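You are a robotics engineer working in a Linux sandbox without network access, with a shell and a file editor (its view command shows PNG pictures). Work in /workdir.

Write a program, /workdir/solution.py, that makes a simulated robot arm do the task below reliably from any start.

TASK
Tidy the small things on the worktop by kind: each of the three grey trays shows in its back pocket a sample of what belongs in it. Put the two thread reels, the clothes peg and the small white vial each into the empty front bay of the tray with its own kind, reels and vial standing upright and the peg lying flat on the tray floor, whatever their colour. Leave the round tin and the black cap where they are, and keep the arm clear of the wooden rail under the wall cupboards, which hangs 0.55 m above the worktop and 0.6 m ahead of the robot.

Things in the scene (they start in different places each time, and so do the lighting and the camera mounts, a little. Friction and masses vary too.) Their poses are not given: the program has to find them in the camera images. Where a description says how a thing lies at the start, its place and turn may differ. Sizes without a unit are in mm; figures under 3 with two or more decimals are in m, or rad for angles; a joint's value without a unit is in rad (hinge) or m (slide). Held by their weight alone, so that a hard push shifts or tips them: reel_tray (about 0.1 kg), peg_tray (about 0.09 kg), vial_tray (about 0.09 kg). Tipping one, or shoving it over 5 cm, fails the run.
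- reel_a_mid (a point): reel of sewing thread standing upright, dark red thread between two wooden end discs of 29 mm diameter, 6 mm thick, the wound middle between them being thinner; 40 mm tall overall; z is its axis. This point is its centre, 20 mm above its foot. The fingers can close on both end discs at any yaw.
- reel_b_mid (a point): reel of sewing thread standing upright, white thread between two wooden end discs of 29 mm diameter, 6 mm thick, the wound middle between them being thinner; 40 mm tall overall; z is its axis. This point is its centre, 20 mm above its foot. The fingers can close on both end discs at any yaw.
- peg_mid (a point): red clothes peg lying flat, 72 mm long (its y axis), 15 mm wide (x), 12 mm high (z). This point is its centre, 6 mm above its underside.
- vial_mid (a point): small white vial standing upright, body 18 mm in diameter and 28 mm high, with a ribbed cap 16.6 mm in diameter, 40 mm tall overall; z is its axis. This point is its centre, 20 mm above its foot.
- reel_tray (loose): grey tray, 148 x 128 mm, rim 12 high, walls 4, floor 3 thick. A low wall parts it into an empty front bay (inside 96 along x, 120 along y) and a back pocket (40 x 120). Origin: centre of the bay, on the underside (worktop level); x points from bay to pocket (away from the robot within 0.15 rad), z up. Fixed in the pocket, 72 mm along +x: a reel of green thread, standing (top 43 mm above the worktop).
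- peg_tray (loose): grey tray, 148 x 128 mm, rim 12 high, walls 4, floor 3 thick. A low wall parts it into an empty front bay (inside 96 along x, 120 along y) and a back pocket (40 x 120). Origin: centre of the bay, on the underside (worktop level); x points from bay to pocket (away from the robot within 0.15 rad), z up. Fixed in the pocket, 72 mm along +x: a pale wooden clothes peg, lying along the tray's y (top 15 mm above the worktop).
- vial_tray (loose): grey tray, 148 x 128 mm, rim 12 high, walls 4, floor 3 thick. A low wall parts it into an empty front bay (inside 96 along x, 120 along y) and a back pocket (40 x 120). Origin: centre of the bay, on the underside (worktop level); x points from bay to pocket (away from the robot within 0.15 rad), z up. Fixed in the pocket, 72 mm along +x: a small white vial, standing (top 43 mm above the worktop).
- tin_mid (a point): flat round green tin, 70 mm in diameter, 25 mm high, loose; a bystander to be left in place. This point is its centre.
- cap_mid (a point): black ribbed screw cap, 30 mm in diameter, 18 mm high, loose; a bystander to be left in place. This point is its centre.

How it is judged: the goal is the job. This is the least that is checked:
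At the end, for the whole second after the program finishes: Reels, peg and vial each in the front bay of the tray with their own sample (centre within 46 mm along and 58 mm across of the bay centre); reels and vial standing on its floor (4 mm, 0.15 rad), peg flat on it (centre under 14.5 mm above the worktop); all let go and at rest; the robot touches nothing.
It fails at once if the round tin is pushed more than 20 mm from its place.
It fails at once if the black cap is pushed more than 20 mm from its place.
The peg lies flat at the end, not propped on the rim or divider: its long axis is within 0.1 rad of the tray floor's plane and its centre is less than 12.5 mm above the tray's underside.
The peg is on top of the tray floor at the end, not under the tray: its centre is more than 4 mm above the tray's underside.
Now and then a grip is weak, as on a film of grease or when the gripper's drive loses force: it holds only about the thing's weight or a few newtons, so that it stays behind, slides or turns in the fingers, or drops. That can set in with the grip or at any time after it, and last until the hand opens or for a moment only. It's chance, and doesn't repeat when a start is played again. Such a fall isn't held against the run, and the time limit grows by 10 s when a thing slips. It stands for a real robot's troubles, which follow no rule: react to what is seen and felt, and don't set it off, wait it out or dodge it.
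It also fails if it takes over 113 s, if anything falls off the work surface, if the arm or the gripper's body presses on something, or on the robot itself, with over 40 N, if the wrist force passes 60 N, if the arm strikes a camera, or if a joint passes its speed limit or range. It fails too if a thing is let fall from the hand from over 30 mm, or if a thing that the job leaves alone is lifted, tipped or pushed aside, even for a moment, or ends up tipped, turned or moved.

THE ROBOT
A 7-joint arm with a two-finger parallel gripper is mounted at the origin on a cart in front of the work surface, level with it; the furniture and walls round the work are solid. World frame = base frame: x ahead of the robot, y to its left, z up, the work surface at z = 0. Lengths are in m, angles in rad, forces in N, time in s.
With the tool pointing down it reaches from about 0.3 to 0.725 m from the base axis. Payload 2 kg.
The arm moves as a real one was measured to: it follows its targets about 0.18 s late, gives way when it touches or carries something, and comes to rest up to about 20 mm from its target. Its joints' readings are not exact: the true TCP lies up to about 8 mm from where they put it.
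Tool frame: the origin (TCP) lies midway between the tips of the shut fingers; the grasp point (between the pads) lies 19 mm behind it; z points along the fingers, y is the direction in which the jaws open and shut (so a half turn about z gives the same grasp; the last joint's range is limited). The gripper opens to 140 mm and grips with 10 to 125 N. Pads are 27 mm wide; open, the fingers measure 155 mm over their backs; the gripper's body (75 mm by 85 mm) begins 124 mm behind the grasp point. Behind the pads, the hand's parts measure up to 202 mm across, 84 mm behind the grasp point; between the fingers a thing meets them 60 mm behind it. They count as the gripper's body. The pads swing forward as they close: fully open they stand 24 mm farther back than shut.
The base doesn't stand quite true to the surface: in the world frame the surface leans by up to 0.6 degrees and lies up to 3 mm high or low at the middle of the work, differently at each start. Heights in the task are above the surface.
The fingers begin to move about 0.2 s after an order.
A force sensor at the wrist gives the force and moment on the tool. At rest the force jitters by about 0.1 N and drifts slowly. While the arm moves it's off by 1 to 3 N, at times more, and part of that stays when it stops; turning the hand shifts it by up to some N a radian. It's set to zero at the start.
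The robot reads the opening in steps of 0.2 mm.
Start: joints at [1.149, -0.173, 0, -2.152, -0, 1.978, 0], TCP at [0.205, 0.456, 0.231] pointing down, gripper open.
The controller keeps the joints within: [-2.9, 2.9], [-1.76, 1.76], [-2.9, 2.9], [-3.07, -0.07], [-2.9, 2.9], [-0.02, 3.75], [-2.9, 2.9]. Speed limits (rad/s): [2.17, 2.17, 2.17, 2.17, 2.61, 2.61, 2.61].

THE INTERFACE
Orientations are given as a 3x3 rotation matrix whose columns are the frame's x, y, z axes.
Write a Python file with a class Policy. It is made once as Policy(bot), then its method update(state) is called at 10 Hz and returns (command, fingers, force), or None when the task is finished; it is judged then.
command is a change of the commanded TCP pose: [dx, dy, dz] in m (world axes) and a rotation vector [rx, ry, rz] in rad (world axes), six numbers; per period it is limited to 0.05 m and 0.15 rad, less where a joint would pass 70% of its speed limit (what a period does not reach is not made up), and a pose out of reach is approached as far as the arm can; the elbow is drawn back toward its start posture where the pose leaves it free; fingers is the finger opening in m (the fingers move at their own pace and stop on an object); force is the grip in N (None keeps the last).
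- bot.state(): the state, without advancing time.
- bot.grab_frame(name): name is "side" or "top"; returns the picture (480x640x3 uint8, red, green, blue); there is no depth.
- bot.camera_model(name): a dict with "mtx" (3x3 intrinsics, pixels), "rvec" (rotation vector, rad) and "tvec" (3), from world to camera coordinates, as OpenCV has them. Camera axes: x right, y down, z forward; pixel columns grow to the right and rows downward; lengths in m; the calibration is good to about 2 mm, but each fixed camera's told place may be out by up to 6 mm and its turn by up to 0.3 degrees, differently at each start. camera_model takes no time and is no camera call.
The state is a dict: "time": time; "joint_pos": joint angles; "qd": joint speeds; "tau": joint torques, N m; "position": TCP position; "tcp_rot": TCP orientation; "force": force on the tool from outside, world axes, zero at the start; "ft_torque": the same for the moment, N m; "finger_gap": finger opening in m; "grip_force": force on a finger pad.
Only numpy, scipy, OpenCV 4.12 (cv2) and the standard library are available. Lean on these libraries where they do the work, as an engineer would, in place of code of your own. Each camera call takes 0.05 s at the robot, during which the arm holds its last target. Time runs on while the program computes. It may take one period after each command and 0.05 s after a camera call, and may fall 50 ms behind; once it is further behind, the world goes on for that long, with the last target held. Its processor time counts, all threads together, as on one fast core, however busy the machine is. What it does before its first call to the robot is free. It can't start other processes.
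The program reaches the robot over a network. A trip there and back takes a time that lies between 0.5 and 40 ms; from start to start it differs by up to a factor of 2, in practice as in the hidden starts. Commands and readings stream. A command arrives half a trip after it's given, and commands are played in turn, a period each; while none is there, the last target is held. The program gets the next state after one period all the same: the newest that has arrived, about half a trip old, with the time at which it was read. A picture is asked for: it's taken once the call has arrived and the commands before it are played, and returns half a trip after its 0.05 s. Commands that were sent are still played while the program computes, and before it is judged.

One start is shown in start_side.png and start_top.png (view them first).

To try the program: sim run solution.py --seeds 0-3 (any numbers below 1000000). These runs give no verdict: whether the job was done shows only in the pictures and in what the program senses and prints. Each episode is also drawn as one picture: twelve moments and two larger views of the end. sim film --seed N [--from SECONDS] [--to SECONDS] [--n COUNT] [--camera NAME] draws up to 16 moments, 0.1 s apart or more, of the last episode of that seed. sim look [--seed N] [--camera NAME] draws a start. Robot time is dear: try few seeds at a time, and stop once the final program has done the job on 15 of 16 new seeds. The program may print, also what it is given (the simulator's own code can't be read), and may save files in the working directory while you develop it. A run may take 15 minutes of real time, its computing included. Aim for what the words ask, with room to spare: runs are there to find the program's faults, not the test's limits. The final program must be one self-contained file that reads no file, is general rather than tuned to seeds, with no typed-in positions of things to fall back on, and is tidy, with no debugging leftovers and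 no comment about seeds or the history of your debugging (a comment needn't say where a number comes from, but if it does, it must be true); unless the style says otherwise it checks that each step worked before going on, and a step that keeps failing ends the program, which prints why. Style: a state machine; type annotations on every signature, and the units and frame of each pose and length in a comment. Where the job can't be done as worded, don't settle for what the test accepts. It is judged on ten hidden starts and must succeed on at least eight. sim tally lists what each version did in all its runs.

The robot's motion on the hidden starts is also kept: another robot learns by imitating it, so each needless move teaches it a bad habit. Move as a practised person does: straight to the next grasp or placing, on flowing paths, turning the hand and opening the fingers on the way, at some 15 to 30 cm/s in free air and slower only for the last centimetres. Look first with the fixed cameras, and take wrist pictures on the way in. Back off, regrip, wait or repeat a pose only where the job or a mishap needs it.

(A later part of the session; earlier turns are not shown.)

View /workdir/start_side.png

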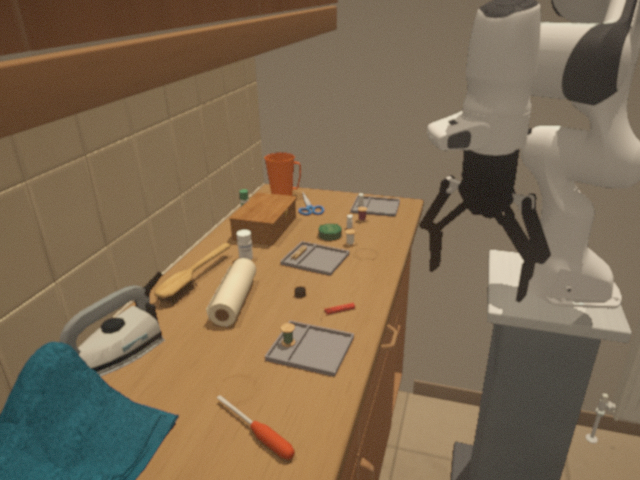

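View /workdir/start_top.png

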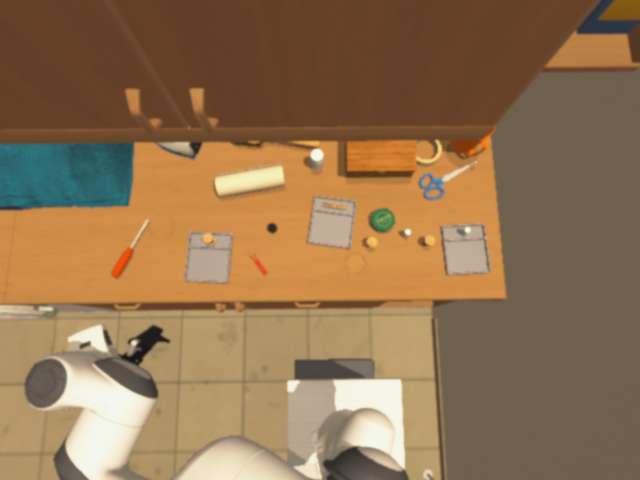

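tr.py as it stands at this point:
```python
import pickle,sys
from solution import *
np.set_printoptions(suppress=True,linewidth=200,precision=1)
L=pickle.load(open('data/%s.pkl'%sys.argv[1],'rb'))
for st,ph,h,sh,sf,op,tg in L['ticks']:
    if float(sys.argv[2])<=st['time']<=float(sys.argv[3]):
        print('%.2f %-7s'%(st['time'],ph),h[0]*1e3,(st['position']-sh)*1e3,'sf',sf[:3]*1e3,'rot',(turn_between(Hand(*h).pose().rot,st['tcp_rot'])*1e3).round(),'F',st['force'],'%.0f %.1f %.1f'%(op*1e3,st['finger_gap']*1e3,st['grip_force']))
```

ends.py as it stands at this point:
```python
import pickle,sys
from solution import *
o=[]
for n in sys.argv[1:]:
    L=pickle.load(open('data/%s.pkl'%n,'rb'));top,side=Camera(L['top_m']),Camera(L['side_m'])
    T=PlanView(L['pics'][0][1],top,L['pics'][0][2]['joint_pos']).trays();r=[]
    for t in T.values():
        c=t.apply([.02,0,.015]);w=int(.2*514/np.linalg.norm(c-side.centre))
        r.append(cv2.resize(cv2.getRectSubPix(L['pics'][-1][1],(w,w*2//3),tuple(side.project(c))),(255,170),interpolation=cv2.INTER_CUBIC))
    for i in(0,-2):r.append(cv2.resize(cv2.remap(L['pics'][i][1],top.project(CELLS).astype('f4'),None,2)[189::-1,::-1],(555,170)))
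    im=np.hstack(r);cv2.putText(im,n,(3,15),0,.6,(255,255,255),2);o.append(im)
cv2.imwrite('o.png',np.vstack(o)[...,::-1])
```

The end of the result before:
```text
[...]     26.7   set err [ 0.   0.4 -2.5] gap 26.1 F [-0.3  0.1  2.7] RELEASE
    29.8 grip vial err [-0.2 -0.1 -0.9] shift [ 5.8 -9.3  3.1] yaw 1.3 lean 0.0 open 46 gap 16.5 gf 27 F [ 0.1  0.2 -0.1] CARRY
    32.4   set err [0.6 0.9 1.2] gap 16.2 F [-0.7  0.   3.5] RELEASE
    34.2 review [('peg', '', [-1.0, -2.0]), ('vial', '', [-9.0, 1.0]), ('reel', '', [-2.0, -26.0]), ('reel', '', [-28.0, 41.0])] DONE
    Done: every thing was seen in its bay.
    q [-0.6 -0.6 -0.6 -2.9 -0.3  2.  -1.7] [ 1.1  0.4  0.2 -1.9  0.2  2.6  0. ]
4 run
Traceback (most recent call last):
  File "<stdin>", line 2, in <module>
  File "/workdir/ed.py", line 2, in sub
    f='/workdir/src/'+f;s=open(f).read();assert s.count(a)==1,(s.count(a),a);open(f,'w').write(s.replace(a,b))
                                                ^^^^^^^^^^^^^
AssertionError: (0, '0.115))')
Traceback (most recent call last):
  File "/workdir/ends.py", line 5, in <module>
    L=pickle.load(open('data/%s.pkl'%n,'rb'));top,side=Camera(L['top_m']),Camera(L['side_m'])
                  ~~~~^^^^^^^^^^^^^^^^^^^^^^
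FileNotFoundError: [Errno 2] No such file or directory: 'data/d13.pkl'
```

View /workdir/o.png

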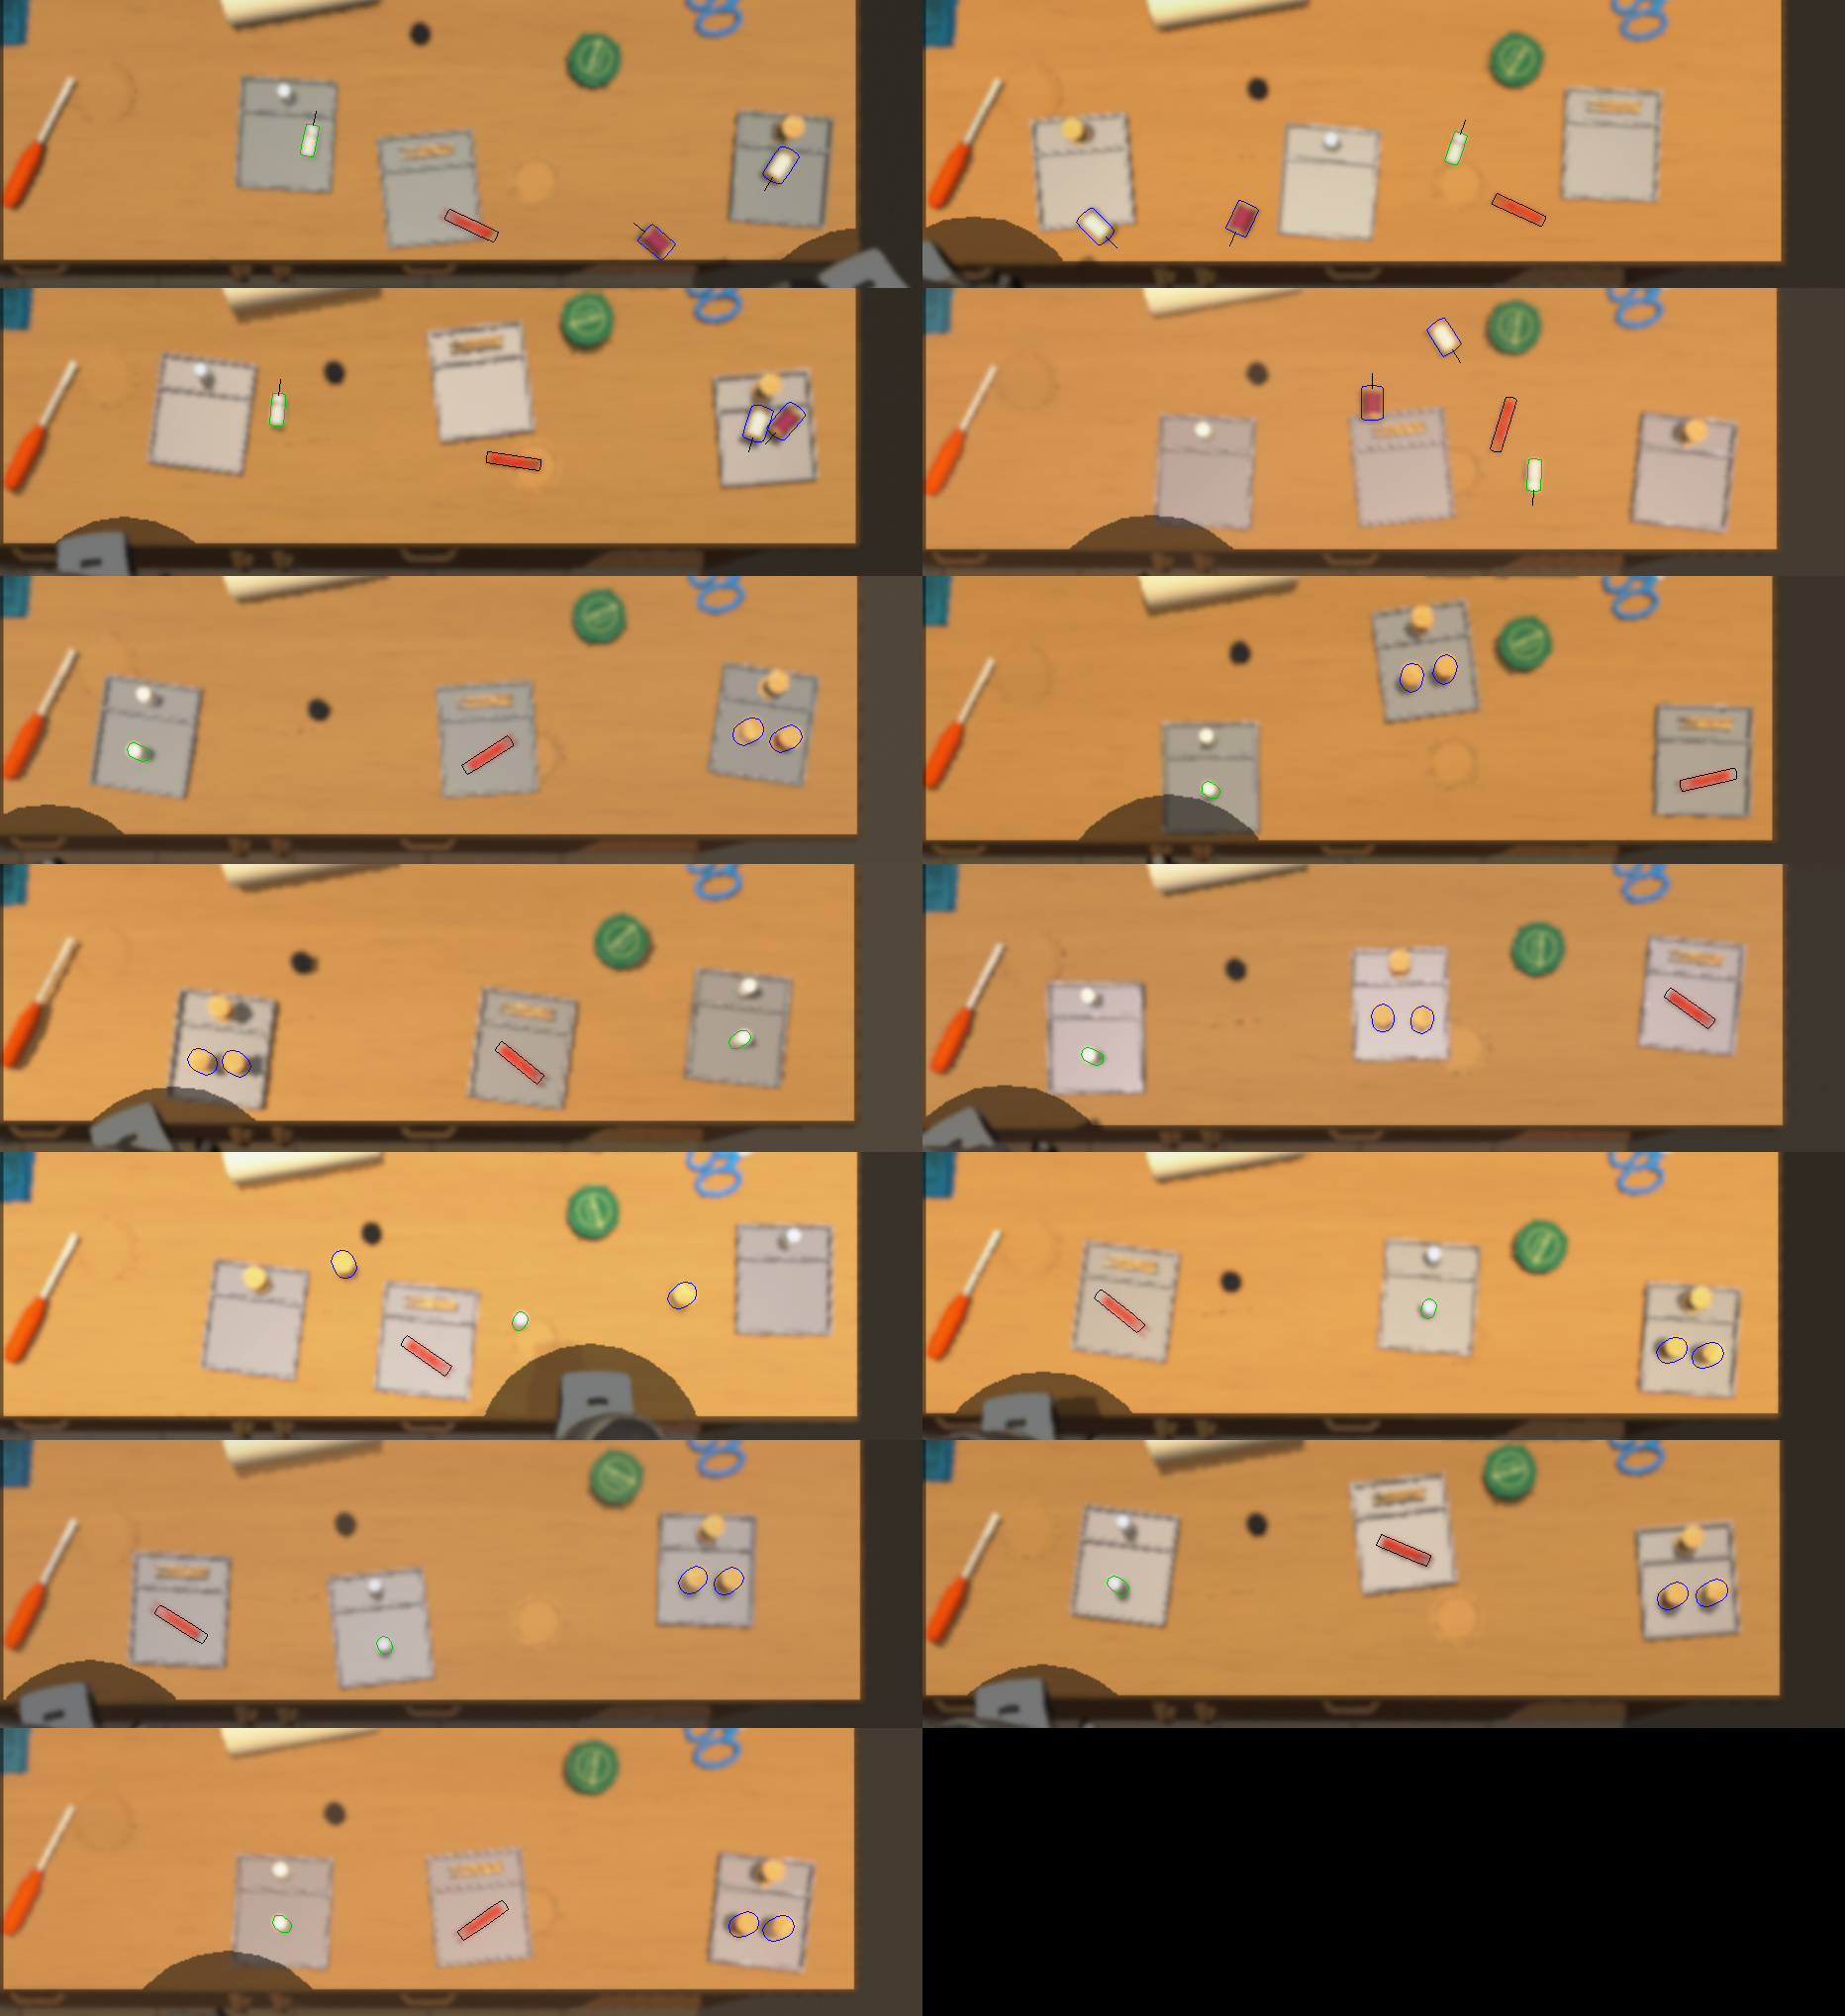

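```bash
cd /workdir; python3 tr.py d12 12 15; python3 tr.py d12 48 49.7; sim film --seed 13 --from 26.3 --to 27.6 --n 6 --camera side; sim film --seed 12 --from 12.4 --to 14.4 --n 6 --camera side; python3 ends.py d11 d12 d14
```

View /workdir/o.png

```text
12.00 carry   [ 538.1 -370.8   75. ] [ 523.8 -326.7   74.9] sf [0.2 2.4 0.1] rot [ -4.   2. 344.] F [ 1.  -0.6 -0.2] 0 25.7 24.4
12.10 carry   [ 542.6 -384.5   75. ] [ 529.1 -342.6   74.9] sf [0.2 2.4 0.1] rot [ -3.   3. 327.] F [0.9 0.1 0.7] 0 25.7 24.4
12.20 carry   [ 545.7 -393.9   75. ] [ 534.2 -358.5   75. ] sf [0.2 2.4 0.1] rot [ -3.   3. 277.] F [ 0.2  1.3 -0.5] 0 25.7 24.4
12.30 carry   [ 547.2 -398.6   74.4] [ 539.1 -373.6   75.1] sf [0.2 2.4 0.1] rot [ -3.   3. 196.] F [1.8 1.3 0. ] 0 25.7 24.4
12.40 carry   [ 547.6 -399.7   69.9] [ 543.1 -385.6   75.1] sf [0.3 2.5 0.2] rot [ -2.   3. 108.] F [-4.8 26.3  6.6] 0 25.7 24.5
12.50 carry   [ 547.6 -399.7   59.6] [ 548.1 -385.4   75.2] sf [1.2 3.6 0.1] rot [ 2.  5. 45.] F [1.5 9.6 1.2] 0 25.7 24.5
12.60 carry   [ 547.6 -399.7   45.1] [ 550.9 -386.5   74.4] sf [ 1.9  5.9 -0.3] rot [ 1.  5. 13.] F [0.8 9.4 3.6] 0 25.7 24.5
12.70 carry   [ 547.6 -399.7   30.5] [ 550.6 -386.6   70.2] sf [ 2.3  8.2 -0.4] rot [1. 8. 3.] F [ 0.1 11.4  3. ] 0 25.7 24.5
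12.80 carry   [ 547.6 -399.7   19.7] [ 551.2 -387.1   60.9] sf [ 2.9 10.1 -0.5] rot [-1.  7.  2.] F [-0.  11.   4.4] 0 25.7 24.5
12.90 carry   [ 547.6 -399.7   13.8] [ 551.7 -387.    47.8] sf [ 3.6 12.1 -0.6] rot [0. 6. 2.] F [ 0.9 13.4  4.3] 0 25.7 24.5
13.00 carry   [ 547.6 -399.7   10.9] [ 551.9 -386.6   35. ] sf [ 4.3 14.2 -0.7] rot [3. 4. 1.] F [ 1.2 14.4  2.4] 0 25.7 24.5
13.10 carry   [ 547.6 -399.7    9. ] [ 551.7 -386.4   25.9] sf [ 4.9 16.1 -0.5] rot [3. 4. 1.] F [ 0.6 16.2  3.9] 0 25.7 24.5
13.20 carry   [ 547.6 -399.7    8.2] [ 551.6 -386.6   20.7] sf [ 5.4 17.9  0.2] rot [ 3.  4. -0.] F [ 0.9 16.3  4.4] 0 25.7 24.5
13.30 carry   [ 547.6 -399.7    7. ] [ 551.6 -386.8   18. ] sf [ 6.  19.8  1.3] rot [ 3.  3. -2.] F [ 0.3 18.1  4.3] 0 25.7 24.5
13.40 carry   [ 547.6 -399.7    5.5] [ 551.7 -386.9   16.5] sf [ 6.7 21.8  2.3] rot [ 3.  3. -3.] F [ 0.4 19.   5.1] 0 25.7 24.5
13.50 carry   [ 547.6 -399.7    4. ] [ 551.9 -386.9   15.3] sf [ 7.4 23.7  3.3] rot [ 3.  3. -3.] F [ 0.  19.6  5.6] 0 25.7 24.5
13.60 carry   [ 547.6 -399.7    2.5] [ 552.  -386.8   13.7] sf [ 8.  25.6  4. ] rot [ 3.  3. -3.] F [ 0.5 21.1  5.6] 0 25.7 24.5
13.70 carry   [ 547.6 -399.7    1. ] [ 552.  -386.8   11.8] sf [ 8.7 27.5  4.7] rot [ 3.  3. -3.] F [-0.3 21.7  6.5] 0 25.7 24.5
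13.80 release [ 547.6 -399.7   10.4] [ 552.1 -386.7    9.9] sf [ 9.4 29.4  5.4] rot [ 4.  2. -3.] F [ 0.1 23.2  6.9] 45 25.7 24.5
13.90 release [ 547.6 -399.7   10.4] [ 552.2 -386.8    8.1] sf [10.1 31.4  6.3] rot [ 4.  2. -3.] F [ 0.2 24.2  7.1] 45 25.7 24.5
14.00 release [ 547.6 -399.7   10.4] [ 552.3 -386.3    7.7] sf [10.9 33.8  7.4] rot [ 6.  1. -2.] F [ 0.4 25.6  7.6] 45 25.7 25.8
14.10 reach   [ 547.6 -399.7   11.8] [ 552.3 -386.2    7.6] sf [11.6 35.7  6.9] rot [ 6.  2. -2.] F [ 0.7 26.8  5.7] 45 44.4 0.0
14.20 reach   [ 547.6 -399.7   20.2] [ 552.1 -386.2    7.4] sf [12.3 37.8  5.9] rot [ 6.  2. -2.] F [ 0.6 28.   6.6] 45 45.1 0.0
14.30 reach   [ 547.6 -399.7   36.9] [ 552.1 -386.4    7.5] sf [12.9 39.8  5.8] rot [ 6.  2. -1.] F [ 0.8 28.1  3.8] 45 45.1 0.0
14.40 reach   [ 548.2 -398.2   56. ] [ 551.7 -385.5    8.2] sf [13.6 42.1  5.9] rot [10.  3. -5.] F [ 5.7 23.5 -4.4] 45 45.1 0.0
14.50 reach   [ 551.2 -390.9   69.7] [ 548.7 -382.6   10.7] sf [13.4 45.   5.9] rot [ 21.  12. -24.] F [ 2.1 27.7 -8.6] 45 45.1 0.0
14.60 reach   [ 557.7 -375.3   74.7] [ 545.3 -379.3   17.3] sf [12.8 48.6  5.6] rot [ 33.  22. -65.] F [ 0.7 28.  -8.6] 45 45.1 0.0
14.70 reach   [ 567.2 -352.    75. ] [ 544.1 -378.2   28. ] sf [12.7 53.1  4. ] rot [  35.   27. -122.] F [-0.3 23.2 -7.3] 45 45.1 0.0
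14.80 reach   [ 578.5 -324.8   75. ] [ 545.1 -380.    40.1] sf [12.8 56.2 -0.6] rot [  25.   25. -172.] F [-2.2 16.3 -3.4] 45 45.1 0.0
14.90 reach   [ 589.9 -297.    75. ] [ 548.9 -383.    52.4] sf [12.7 56.4 -3.8] rot [   7.   15. -197.] F [-0.8  3.8 -0.4] 43 45.1 0.0
15.00 reach   [ 601.4 -269.3   75. ] [ 554.3 -384.7   65.5] sf [13.3 55.6 -3.1] rot [ -10.    2. -207.] F [-0.9 -2.  -0.5] 43 45.1 0.0
48.07 carry   [524.5 470.3  19.9] [523.2 458.3  30.4] sf [  0.1 -21.4  -0.3] rot [-52.  20.  20.] F [-0.1  1.1 -0.3] 0 15.7 25.9
48.17 carry   [524.5 470.3  19.5] [520.8 462.3  25. ] sf [ -0.7 -22.4   0. ] rot [-50.  21.  21.] F [-0.5  0.8 -0. ] 0 15.7 25.9
48.27 carry   [524.5 470.3  18.5] [519.2 465.6  22.2] sf [ -1.7 -22.9   0.2] rot [-46.  21.  23.] F [-1.1  0.5  0.6] 0 15.7 25.9
48.37 carry   [524.5 470.3  17. ] [518.9 467.   20.8] sf [ -2.7 -23.3   0.3] rot [-41.  22.  20.] F [-0.3  0.4 -0.6] 0 15.7 25.9
48.47 carry   [524.5 470.3  15.5] [519.2 467.4  20.1] sf [ -3.5 -23.8   0.4] rot [-36.  24.  14.] F [ 0.1  0.3 -0.2] 0 15.7 25.9
48.57 carry   [524.5 470.3  14. ] [519.8 467.4  18.9] sf [ -4.2 -24.3   0.5] rot [-31.  25.  10.] F [-0.3  0.4  0.4] 0 15.7 25.9
48.67 carry   [524.5 470.3  12.5] [520.4 467.3  17. ] sf [ -4.9 -24.9   0.5] rot [-28.  24.   7.] F [-0.5  0.8  0.1] 0 15.7 25.9
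48.77 carry   [524.5 470.3  11. ] [521.1 467.4  15.1] sf [ -5.4 -25.4   0.5] rot [-24.  23.   6.] F [0.3 0.5 0.1] 0 15.7 25.9
48.87 carry   [524.5 470.3   9.5] [521.8 467.7  13.3] sf [ -5.8 -25.8   0.4] rot [-22.  21.   5.] F [-0.2  0.4  0.1] 0 15.7 25.9
48.97 carry   [524.5 470.3   8. ] [522.4 468.3  11.7] sf [ -6.1 -26.1   0.3] rot [-19.  19.   4.] F [-0.6  0.9  0.1] 0 15.7 25.9
49.07 carry   [524.5 470.3   6.5] [523.  469.1  10.5] sf [ -6.4 -26.2   0.3] rot [-16.  17.   4.] F [-1.3  0.1  1.8] 0 15.7 26.1
49.17 carry   [524.5 470.3   5. ] [524.  470.1  10.4] sf [ -6.4 -26.2   0.6] rot [-13.  14.   3.] F [-0.4  0.3  0.6] 0 15.7 26.0
49.27 release [524.5 470.3  10.3] [524.8 470.9  10.3] sf [ -6.2 -26.    1.1] rot [-9. 11.  3.] F [-0.2  0.1  1.7] 34 15.7 26.0
49.37 release [524.5 470.3  10.3] [525.5 471.6  10.2] sf [ -6.  -25.8   1.9] rot [-6.  8.  2.] F [-0.7  0.5  2. ] 34 15.7 26.1
49.47 release [524.5 470.3  10.3] [526.  471.7  10.3] sf [ -5.8 -25.5   2.6] rot [-7.  5.  4.] F [-0.3  0.6  0.2] 34 15.7 25.9
49.57 review  [524.5 470.3  11.7] [526.4 471.2  10.1] sf [ -5.4 -25.4   2.3] rot [-10.   2.   5.] F [-0.4  0.6 -0.3] 34 33.6 0.0
49.67 review  [524.5 470.3  20.2] [526.4 470.9   9.5] sf [ -5.1 -25.3   2. ] rot [-12.   1.   7.] F [-0.5  0.6  0.5] 34 34.1 0.2
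picture: /workdir/pics/part_0_13.png
picture: /workdir/pics/part_1_12.png
```

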